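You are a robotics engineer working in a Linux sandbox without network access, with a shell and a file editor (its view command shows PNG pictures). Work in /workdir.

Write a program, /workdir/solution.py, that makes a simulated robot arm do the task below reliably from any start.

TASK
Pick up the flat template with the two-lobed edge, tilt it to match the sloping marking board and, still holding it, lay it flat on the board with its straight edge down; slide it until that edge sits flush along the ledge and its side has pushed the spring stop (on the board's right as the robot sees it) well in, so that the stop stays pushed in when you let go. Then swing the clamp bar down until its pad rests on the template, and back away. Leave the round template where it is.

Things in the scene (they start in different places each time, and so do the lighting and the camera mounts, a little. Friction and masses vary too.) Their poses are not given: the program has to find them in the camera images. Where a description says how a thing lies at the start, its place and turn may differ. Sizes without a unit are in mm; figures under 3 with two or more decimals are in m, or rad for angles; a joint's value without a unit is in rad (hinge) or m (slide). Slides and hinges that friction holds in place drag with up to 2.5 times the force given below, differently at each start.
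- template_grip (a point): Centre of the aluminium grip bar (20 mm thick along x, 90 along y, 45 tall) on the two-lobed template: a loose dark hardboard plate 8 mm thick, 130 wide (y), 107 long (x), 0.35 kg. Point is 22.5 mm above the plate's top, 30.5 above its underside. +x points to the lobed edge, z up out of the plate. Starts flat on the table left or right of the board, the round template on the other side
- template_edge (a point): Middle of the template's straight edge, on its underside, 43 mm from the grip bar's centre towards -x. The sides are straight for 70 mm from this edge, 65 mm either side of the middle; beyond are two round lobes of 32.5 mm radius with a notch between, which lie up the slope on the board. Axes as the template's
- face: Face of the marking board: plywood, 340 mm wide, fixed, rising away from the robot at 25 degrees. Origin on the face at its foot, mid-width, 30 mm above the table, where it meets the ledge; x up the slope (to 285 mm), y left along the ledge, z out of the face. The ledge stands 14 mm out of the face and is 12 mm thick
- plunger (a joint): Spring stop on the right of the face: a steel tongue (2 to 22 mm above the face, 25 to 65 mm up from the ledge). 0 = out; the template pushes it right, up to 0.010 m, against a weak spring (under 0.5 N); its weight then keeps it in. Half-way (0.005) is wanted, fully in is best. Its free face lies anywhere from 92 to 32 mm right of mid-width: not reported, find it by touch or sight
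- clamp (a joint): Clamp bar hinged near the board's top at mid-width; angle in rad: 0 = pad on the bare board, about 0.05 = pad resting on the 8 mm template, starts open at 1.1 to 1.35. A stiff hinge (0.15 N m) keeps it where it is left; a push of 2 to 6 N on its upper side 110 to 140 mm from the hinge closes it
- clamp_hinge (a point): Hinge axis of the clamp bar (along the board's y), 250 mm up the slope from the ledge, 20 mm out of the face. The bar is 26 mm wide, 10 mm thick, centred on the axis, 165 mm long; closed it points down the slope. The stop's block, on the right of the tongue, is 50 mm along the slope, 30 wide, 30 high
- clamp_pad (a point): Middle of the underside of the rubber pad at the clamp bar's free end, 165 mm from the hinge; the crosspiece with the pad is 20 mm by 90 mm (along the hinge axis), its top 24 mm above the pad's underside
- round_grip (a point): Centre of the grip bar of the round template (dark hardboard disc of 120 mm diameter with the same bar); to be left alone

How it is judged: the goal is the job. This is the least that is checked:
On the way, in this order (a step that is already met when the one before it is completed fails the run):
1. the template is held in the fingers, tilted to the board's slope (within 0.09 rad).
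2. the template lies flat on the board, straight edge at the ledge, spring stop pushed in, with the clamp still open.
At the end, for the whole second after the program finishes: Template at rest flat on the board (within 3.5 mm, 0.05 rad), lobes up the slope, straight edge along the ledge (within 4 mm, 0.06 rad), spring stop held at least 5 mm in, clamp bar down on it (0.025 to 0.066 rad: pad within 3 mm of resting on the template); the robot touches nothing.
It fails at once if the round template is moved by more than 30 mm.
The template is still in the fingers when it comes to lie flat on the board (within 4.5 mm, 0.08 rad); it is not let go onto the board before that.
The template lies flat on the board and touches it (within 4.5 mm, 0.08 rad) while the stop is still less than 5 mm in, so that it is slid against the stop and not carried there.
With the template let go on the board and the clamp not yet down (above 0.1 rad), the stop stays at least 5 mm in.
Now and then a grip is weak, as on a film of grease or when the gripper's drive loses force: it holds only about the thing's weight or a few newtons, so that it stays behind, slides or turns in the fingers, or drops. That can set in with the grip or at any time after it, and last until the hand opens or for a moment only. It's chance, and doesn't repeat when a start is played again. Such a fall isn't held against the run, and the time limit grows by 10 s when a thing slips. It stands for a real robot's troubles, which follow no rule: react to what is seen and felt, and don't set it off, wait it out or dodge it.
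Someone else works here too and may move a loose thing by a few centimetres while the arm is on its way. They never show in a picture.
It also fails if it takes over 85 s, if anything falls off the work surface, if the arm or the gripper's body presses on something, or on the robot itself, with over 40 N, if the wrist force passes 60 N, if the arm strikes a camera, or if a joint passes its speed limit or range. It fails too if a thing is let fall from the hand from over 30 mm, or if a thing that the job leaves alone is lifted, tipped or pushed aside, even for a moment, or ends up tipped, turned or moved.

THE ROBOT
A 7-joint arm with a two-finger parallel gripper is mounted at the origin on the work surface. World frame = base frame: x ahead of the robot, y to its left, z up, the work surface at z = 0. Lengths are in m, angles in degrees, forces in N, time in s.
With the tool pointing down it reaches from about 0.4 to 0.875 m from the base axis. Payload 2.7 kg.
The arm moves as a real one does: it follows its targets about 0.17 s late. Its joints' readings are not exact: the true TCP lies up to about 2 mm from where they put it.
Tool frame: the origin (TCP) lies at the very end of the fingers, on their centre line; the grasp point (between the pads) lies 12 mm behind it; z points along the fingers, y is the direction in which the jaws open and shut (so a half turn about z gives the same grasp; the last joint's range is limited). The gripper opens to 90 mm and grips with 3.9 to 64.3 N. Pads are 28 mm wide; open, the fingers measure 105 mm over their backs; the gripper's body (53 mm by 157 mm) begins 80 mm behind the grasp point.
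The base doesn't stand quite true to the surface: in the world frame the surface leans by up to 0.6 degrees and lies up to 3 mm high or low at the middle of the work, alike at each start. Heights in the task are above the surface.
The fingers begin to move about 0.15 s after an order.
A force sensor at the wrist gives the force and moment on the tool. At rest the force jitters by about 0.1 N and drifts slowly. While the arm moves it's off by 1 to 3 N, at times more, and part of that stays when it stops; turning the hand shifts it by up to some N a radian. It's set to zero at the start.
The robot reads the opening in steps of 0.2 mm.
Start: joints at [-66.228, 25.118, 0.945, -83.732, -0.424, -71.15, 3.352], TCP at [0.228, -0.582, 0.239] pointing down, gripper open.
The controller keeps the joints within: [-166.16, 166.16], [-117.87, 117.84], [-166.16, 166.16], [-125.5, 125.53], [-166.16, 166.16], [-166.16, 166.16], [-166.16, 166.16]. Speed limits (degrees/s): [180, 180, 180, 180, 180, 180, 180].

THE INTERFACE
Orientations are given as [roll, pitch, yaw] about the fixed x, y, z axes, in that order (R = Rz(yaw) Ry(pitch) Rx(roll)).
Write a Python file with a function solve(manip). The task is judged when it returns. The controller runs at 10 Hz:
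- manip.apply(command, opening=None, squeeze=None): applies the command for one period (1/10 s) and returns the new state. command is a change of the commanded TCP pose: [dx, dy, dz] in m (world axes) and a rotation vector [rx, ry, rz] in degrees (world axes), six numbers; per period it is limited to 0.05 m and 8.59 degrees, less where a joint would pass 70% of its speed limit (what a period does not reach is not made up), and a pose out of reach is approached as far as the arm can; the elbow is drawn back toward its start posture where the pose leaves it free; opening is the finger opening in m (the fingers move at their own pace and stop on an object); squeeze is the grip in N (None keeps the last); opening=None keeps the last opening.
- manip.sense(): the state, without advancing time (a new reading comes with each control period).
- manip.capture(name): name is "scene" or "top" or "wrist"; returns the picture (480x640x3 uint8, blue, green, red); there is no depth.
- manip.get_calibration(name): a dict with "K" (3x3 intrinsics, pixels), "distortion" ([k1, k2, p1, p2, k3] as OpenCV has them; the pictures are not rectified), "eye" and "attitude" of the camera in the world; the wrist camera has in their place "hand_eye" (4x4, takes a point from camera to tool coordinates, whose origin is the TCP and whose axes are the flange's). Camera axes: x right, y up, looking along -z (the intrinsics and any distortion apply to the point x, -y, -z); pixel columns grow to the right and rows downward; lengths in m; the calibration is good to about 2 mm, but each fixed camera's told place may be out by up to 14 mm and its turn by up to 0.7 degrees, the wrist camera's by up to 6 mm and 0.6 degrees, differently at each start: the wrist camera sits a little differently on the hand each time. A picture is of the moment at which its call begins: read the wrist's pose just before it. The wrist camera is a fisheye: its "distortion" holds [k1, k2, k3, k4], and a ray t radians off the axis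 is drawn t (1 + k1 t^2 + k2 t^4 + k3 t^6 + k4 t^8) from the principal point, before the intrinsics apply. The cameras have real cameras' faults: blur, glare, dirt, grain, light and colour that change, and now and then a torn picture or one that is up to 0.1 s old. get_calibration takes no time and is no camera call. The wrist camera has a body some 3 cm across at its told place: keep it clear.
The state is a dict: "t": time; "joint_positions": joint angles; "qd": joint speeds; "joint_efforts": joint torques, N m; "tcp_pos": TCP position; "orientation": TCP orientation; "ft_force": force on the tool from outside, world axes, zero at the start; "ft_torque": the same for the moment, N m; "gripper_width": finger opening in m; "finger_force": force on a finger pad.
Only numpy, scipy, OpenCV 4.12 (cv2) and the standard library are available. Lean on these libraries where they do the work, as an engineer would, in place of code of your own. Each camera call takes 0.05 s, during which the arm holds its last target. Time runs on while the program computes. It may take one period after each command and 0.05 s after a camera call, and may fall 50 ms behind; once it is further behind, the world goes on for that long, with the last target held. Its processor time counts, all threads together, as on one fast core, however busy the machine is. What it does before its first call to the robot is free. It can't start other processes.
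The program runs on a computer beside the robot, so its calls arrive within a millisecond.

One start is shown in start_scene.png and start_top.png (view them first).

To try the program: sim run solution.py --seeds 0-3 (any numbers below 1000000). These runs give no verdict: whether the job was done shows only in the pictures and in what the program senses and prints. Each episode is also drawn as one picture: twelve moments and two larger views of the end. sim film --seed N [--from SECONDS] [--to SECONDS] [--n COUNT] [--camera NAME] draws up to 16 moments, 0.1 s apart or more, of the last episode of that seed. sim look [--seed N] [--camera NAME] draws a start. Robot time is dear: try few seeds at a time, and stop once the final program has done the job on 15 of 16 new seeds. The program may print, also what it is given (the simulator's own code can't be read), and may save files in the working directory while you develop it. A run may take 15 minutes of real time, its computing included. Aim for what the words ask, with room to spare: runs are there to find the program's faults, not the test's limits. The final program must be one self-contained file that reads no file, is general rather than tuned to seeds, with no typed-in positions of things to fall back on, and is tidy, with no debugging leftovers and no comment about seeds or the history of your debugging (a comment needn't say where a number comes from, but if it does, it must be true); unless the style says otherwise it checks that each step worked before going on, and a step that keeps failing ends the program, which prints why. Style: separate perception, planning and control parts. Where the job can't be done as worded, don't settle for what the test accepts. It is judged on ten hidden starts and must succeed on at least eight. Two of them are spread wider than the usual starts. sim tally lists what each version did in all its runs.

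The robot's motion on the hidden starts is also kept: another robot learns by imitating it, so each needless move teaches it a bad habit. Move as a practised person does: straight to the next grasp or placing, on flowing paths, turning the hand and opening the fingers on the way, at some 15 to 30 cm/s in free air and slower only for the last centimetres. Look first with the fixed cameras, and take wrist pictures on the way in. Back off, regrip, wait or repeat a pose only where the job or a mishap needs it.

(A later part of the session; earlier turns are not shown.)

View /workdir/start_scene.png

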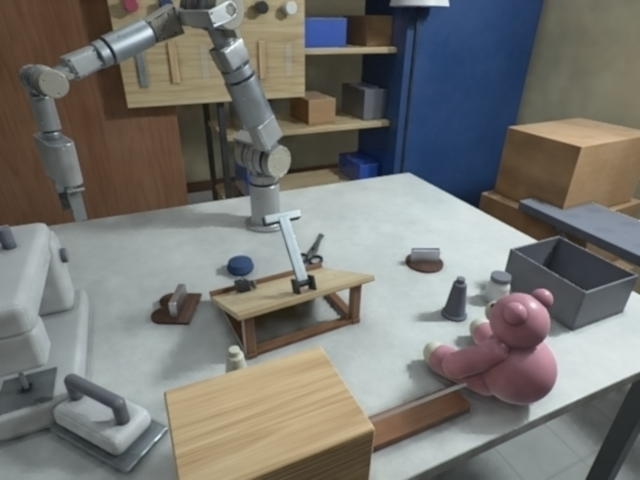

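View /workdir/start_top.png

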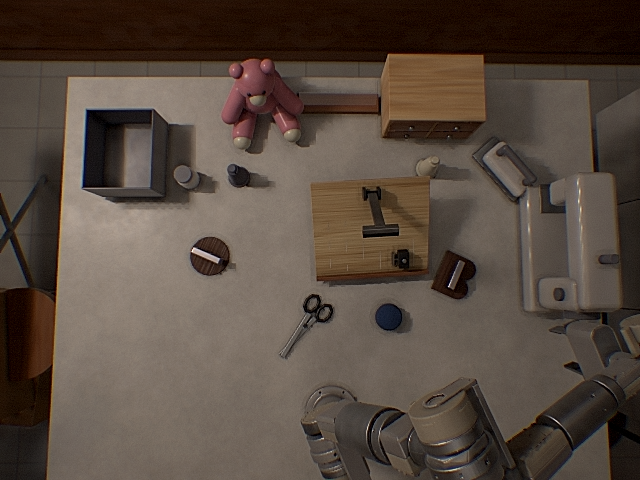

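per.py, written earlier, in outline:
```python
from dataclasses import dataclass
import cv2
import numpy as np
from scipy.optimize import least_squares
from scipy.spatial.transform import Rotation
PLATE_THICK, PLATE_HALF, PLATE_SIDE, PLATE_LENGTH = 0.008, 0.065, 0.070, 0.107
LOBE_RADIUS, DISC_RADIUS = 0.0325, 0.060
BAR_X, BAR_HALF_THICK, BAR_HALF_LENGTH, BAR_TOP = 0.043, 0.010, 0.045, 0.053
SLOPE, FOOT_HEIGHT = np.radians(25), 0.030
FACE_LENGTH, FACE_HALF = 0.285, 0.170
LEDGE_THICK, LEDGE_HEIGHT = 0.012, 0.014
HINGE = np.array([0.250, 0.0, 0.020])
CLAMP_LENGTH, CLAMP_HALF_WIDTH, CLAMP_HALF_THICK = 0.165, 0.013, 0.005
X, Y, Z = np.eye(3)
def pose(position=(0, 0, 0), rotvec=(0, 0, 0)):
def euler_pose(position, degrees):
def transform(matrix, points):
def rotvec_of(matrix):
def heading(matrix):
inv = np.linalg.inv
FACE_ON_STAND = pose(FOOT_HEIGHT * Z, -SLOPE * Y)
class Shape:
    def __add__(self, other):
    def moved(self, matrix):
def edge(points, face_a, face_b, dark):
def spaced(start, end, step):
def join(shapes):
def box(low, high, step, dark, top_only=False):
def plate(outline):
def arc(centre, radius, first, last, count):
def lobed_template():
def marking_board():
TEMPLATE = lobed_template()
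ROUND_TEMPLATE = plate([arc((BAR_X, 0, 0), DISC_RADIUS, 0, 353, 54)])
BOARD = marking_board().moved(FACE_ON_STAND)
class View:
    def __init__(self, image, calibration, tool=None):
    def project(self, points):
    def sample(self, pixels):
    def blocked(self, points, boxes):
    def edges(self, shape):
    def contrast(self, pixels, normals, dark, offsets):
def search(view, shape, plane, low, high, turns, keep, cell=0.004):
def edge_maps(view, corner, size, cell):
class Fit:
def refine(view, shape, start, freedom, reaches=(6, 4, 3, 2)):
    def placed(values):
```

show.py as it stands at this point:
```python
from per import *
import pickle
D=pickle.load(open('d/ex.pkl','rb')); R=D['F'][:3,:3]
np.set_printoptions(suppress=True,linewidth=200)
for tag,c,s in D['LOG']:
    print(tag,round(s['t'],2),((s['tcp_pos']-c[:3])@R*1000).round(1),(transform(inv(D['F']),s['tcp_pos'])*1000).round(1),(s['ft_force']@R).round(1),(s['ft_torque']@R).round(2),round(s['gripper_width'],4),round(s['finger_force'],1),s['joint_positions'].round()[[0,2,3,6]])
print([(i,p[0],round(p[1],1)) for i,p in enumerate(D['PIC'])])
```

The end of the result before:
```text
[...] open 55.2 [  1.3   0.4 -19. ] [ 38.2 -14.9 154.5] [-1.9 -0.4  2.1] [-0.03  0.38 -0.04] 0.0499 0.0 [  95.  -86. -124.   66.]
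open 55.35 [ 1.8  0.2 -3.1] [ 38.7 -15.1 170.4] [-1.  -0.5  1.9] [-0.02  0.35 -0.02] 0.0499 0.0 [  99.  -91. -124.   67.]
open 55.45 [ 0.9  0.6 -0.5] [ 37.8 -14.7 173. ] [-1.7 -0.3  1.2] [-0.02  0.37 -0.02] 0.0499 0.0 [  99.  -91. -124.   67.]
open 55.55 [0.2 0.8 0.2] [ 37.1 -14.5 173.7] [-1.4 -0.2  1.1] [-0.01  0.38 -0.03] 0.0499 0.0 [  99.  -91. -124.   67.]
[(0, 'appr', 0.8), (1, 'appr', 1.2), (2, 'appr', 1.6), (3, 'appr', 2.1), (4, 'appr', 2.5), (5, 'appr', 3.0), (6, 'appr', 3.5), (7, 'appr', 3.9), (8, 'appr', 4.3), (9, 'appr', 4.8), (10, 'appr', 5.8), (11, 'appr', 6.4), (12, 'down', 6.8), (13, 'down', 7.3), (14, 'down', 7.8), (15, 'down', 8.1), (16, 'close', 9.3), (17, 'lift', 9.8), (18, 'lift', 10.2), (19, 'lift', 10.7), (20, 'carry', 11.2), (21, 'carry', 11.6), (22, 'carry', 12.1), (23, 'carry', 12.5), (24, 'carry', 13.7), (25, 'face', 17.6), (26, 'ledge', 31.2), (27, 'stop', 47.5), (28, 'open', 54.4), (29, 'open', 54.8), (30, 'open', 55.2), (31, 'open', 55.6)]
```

```bash
cd /workdir; cp d/ex.pkl d/ex1.pkl; cat > kin.py <<'E'
from per import *
import pickle
np.set_printoptions(suppress=True,linewidth=200,precision=4)
D=pickle.load(open('d/ex1.pkl','rb'))
L=[l for i,l in enumerate(D['LOG']) if l[0] not in('face','ledge','stop') or i%20==0]
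Q=np.radians([l[2]['joint_positions'] for l in L]); T=np.array([euler_pose(l[2]['tcp_pos'],l[2]['orientation']) for l in L])
print(np.degrees(Q[::8]).round())
def fk(Q,ax,pts,M):
    out=np.tile(np.eye(4),(len(Q),1,1))
    for j in range(7):
        R=Rotation.from_rotvec(Q[:,j,None]*ax[j]).as_matrix(); A=np.tile(np.eye(4),(len(Q),1,1)); A[:,:3,:3]=R; A[:,:3,3]=pts[j]-R@pts[j]; out=out@A
    return out@M
import itertools
best=[]
for sg in itertools.product((1,-1),repeat=7):
    ax=np.array([Z,Y,Z,Y,Z,Y,Z])*np.array(sg)[:,None]
    R=inv(fk(Q,ax,np.zeros((7,3)),np.eye(4)))@T
    best.append((R[:,:3,:3].std(0).sum(),sg,R[0,:3,:3]))
best.sort(key=lambda b:b[0]); print(best[:2])
ax=np.array([Z,Y,Z,Y,Z,Y,Z])*np.array(best[0][1])[:,None]
def res(p):
    M=np.eye(4);M[:3,:3]=best[0][2];M[:3,3]=p[21:]
    return np.r_[(fk(Q,ax,p[:21].reshape(7,3),M)-T)[:,:3,3].ravel(),1e-5*p]
r=least_squares(res,np.zeros(24)); print(r.x.reshape(8,3),np.abs(r.fun).max())
P=D['PIC']
cv2.imwrite('d/a.png',np.vstack([np.hstack([P[i][3] for i in r]) for r in ((8,10,11),(13,16,21),(23,27,31))]))
E
python3 kin.py; python3 show.py | grep -E '^ledge' | awk 'NR>45 && NR<85'
```

View /workdir/d/a.png

```text
[[ -66.   25.    1.  -84.   -0.  -71.    3.]
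 [ -61.   18.    0.  -94.   -0.  -68.    8.]
 [ -44.    1.    2. -115.   -0.  -65.   29.]
 [ -14.  -11.   16. -125.    3.  -65.   73.]
 [  10.    2.   30. -114.   -1.  -65.  114.]
 [  26.   15.   28.  -98.   -8.  -68.  131.]
 [  33.   19.   21.  -97.   -7.  -65.  131.]
 [  39.   24.   14. -102.   -7.  -55.  130.]
 [  41.   31.    9. -105.   -7.  -45.  128.]
 [  43.   33.    6. -105.   -5.  -43.  126.]
 [  44.   33.    4. -104.   -4.  -43.  124.]
 [  45.   26.    3. -100.   -2.  -55.  123.]
 [  46.   23.    1.  -99.   -1.  -58.  122.]
 [  57.   13.  -25. -125.  -10.  -24.  125.]
 [  69.   19.  -42. -125.    6.  -18.  111.]
 [  61.   23.  -36. -125.   16.  -13.  100.]
 [  65.   27.  -42. -125.   36.  -13.   81.]
 [  58.   29.  -49. -125.   61.  -18.   47.]
 [  58.   29.  -50. -125.   62.  -19.   46.]
 [  77.   29.  -68. -125.   52.  -26.   58.]]
[(np.float64(3.0177893698825554e-15), (1, 1, 1, -1, 1, -1, 1), array([[-1., -0.,  0.],
       [ 0., -1.,  0.],
       [ 0.,  0.,  1.]])), (np.float64(0.6153631278797665), (-1, 1, -1, -1, -1, -1, -1), array([[ 0.7334,  0.6798, -0.003 ],
       [-0.6798,  0.7334,  0.0012],
       [ 0.003 ,  0.0012,  1.    ]]))]
[[ 0.     -0.     -0.    ]
 [ 0.      0.      0.2588]
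 [ 0.      0.0707 -0.    ]
 [ 0.     -0.      0.7581]
 [ 0.      0.0109  0.    ]
 [ 0.      0.      1.1923]
 [ 0.     -0.0328  0.    ]
 [ 0.     -0.0328  1.524 ]] 1.5239899778929259e-05
ledge 27.6 [0.4 1.2 0.7] [43.6 56.2 24.2] [-3.3 -0.5 -2.3] [-0.01  0.76 -0.03] 0.0199 45.0 [  63.  -39. -125.   87.]
ledge 27.7 [0.4 1.2 0.7] [43.3 56.2 24.2] [-3.  -0.4 -2.3] [-0.01  0.71 -0.02] 0.0199 45.0 [  63.  -40. -125.   87.]
ledge 27.8 [0.4 1.2 0.7] [43.  56.2 24.2] [-3.2 -0.4 -2.2] [-0.02  0.72 -0.04] 0.0199 45.0 [  64.  -40. -125.   87.]
ledge 27.9 [0.5 1.2 0.7] [42.8 56.2 24.2] [-3.1 -0.3 -2.4] [-0.01  0.72 -0.03] 0.0199 45.0 [  64.  -40. -125.   86.]
ledge 28.0 [0.5 1.2 0.7] [42.5 56.2 24.2] [-3.  -0.3 -2.2] [-0.02  0.71 -0.02] 0.0199 45.0 [  64.  -40. -125.   86.]
ledge 28.1 [0.5 1.2 0.7] [42.2 56.2 24.2] [-2.8 -0.2 -2.2] [-0.01  0.72 -0.04] 0.0199 45.0 [  64.  -40. -125.   86.]
ledge 28.2 [0.5 1.2 0.7] [41.9 56.2 24.2] [-2.9 -0.2 -2.3] [-0.02  0.73 -0.04] 0.0199 45.0 [  64.  -40. -125.   86.]
ledge 28.3 [0.5 1.2 0.7] [41.6 56.2 24.2] [-2.9 -0.4 -2.5] [-0.01  0.73 -0.02] 0.0199 45.0 [  64.  -40. -125.   85.]
ledge 28.4 [0.5 1.2 0.7] [41.3 56.2 24.2] [-2.8 -0.5 -2.4] [-0.01  0.72 -0.01] 0.0199 45.0 [  64.  -40. -125.   85.]
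ledge 28.5 [0.5 1.2 0.7] [41.  56.2 24.2] [-2.7 -0.5 -2.3] [-0.01  0.73 -0.02] 0.0199 45.0 [  64.  -40. -125.   85.]
ledge 28.6 [0.5 1.2 0.7] [40.7 56.2 24.2] [-2.9 -0.6 -2.3] [-0.01  0.72 -0.04] 0.0199 45.0 [  64.  -41. -125.   84.]
ledge 28.7 [0.5 1.2 0.7] [40.4 56.2 24.2] [-3.1 -0.5 -2.5] [-0.01  0.73 -0.03] 0.0199 45.0 [  64.  -41. -125.   84.]
ledge 28.8 [0.5 1.2 0.7] [40.1 56.2 24.2] [-2.9 -0.4 -2.3] [-0.    0.73 -0.03] 0.0199 45.0 [  65.  -41. -125.   84.]
ledge 28.9 [0.5 1.2 0.7] [39.8 56.2 24.2] [-3.  -0.3 -2.4] [-0.01  0.72 -0.04] 0.0199 45.0 [  65.  -41. -125.   84.]
ledge 29.0 [0.5 1.2 0.7] [39.5 56.2 24.2] [-2.8 -0.2 -2.4] [-0.01  0.73 -0.04] 0.0199 45.0 [  65.  -41. -125.   83.]
ledge 29.1 [0.5 1.2 0.7] [39.2 56.2 24.2] [-2.9 -0.2 -2.6] [-0.    0.73 -0.02] 0.0199 45.0 [  65.  -41. -125.   83.]
ledge 29.2 [0.5 1.2 0.7] [38.9 56.2 24.2] [-2.9 -0.2 -2.4] [-0.01  0.72 -0.02] 0.0199 45.0 [  65.  -41. -125.   83.]
ledge 29.3 [0.5 1.2 0.7] [38.6 56.2 24.2] [-3.1 -0.2 -2.4] [-0.01  0.73 -0.03] 0.0199 45.0 [  65.  -41. -125.   82.]
ledge 29.4 [0.6 1.2 0.7] [38.4 56.2 24.2] [-3.1 -0.  -2.4] [-0.    0.71 -0.04] 0.0199 45.0 [  65.  -42. -125.   82.]
ledge 29.5 [0.6 1.2 0.7] [38.1 56.2 24.2] [-3.  -0.1 -2.3] [-0.01  0.73 -0.03] 0.0199 45.0 [  65.  -42. -125.   82.]
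ledge 29.6 [0.6 1.2 0.7] [37.8 56.2 24.2] [-2.7 -0.2 -2.3] [-0.02  0.73 -0.02] 0.0199 45.0 [  65.  -42. -125.   82.]
ledge 29.7 [0.6 1.2 0.7] [37.5 56.2 24.2] [-2.9 -0.2 -2.4] [-0.01  0.72 -0.04] 0.0199 45.0 [  65.  -42. -125.   81.]
ledge 29.8 [0.6 1.2 0.7] [37.2 56.2 24.2] [-3.1 -0.3 -2.3] [-0.01  0.73 -0.02] 0.0199 45.0 [  65.  -42. -125.   81.]
ledge 29.9 [0.6 1.2 0.7] [36.9 56.2 24.2] [-3.  -0.3 -2.4] [-0.    0.73 -0.03] 0.0199 45.0 [  66.  -42. -125.   81.]
ledge 30.0 [0.6 1.3 0.7] [36.6 56.3 24.2] [-2.9 -0.2 -2.4] [-0.02  0.73 -0.03] 0.0199 45.0 [  66.  -42. -125.   80.]
ledge 30.1 [0.6 1.3 0.7] [36.3 56.3 24.2] [-3.2 -0.3 -2.1] [-0.01  0.73 -0.04] 0.0199 45.0 [  66.  -42. -125.   80.]
ledge 30.2 [0.7 1.2 0.7] [36.1 56.2 24.2] [-2.8 -0.2 -2.2] [ 0.02  0.63 -0.01] 0.0199 45.0 [  66.  -43. -125.   80.]
ledge 30.3 [0.9 1.2 0.7] [36.  56.2 24.2] [-2.2  0.  -2.1] [0.03 0.52 0.01] 0.0199 45.0 [  66.  -43. -125.   79.]
ledge 30.4 [1.1 1.2 0.7] [35.9 56.2 24.2] [-0.8  0.5 -2.2] [0.1  0.19 0.1 ] 0.0199 45.0 [  66.  -43. -125.   79.]
ledge 30.5 [1.4 1.2 0.8] [35.9 56.2 24.3] [ 0.5  0.8 -2.2] [ 0.18 -0.08  0.16] 0.0199 45.0 [  66.  -43. -125.   79.]
ledge 30.6 [1.6 1.2 0.8] [35.8 56.2 24.3] [ 1.9  1.1 -2.1] [ 0.22 -0.41  0.24] 0.0199 45.0 [  66.  -43. -125.   79.]
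ledge 30.7 [1.8 1.2 0.8] [35.7 56.2 24.3] [ 3.1  1.4 -2.1] [ 0.31 -0.73  0.29] 0.0199 45.0 [  66.  -43. -125.   78.]
ledge 30.8 [1.8 1.1 0.8] [35.7 56.1 24.3] [ 3.7  1.4 -2. ] [ 0.34 -0.85  0.33] 0.0199 45.0 [  66.  -43. -125.   78.]
ledge 30.9 [1.7 1.1 0.9] [35.6 56.1 24.4] [ 3.9  1.5 -2.1] [ 0.35 -0.93  0.34] 0.0199 45.0 [  66.  -43. -125.   78.]
ledge 31.0 [1.7 1.1 0.9] [35.6 56.1 24.4] [ 4.1  1.5 -2.3] [ 0.35 -0.94  0.34] 0.0199 45.0 [  67.  -43. -125.   78.]
ledge 31.1 [1.7 1.1 0.9] [35.6 56.1 24.4] [ 4.2  1.4 -2.3] [ 0.36 -0.95  0.34] 0.0199 45.0 [  67.  -43. -125.   78.]
ledge 31.2 [1.7 1.1 0.9] [35.6 56.1 24.4] [ 4.2  1.5 -2.2] [ 0.36 -0.95  0.34] 0.0199 45.0 [  67.  -43. -125.   78.]
ledge 31.35 [1.6 1.1 0.9] [35.6 56.1 24.4] [ 4.1  1.5 -2.2] [ 0.36 -0.94  0.35] 0.0199 45.0 [  67.  -43. -125.   78.]
ledge 31.45 [1.6 1.1 0.9] [35.6 56.1 24.4] [ 4.   1.5 -2.2] [ 0.39 -0.93  0.34] 0.0199 45.0 [  67.  -43. -125.   78.]
```

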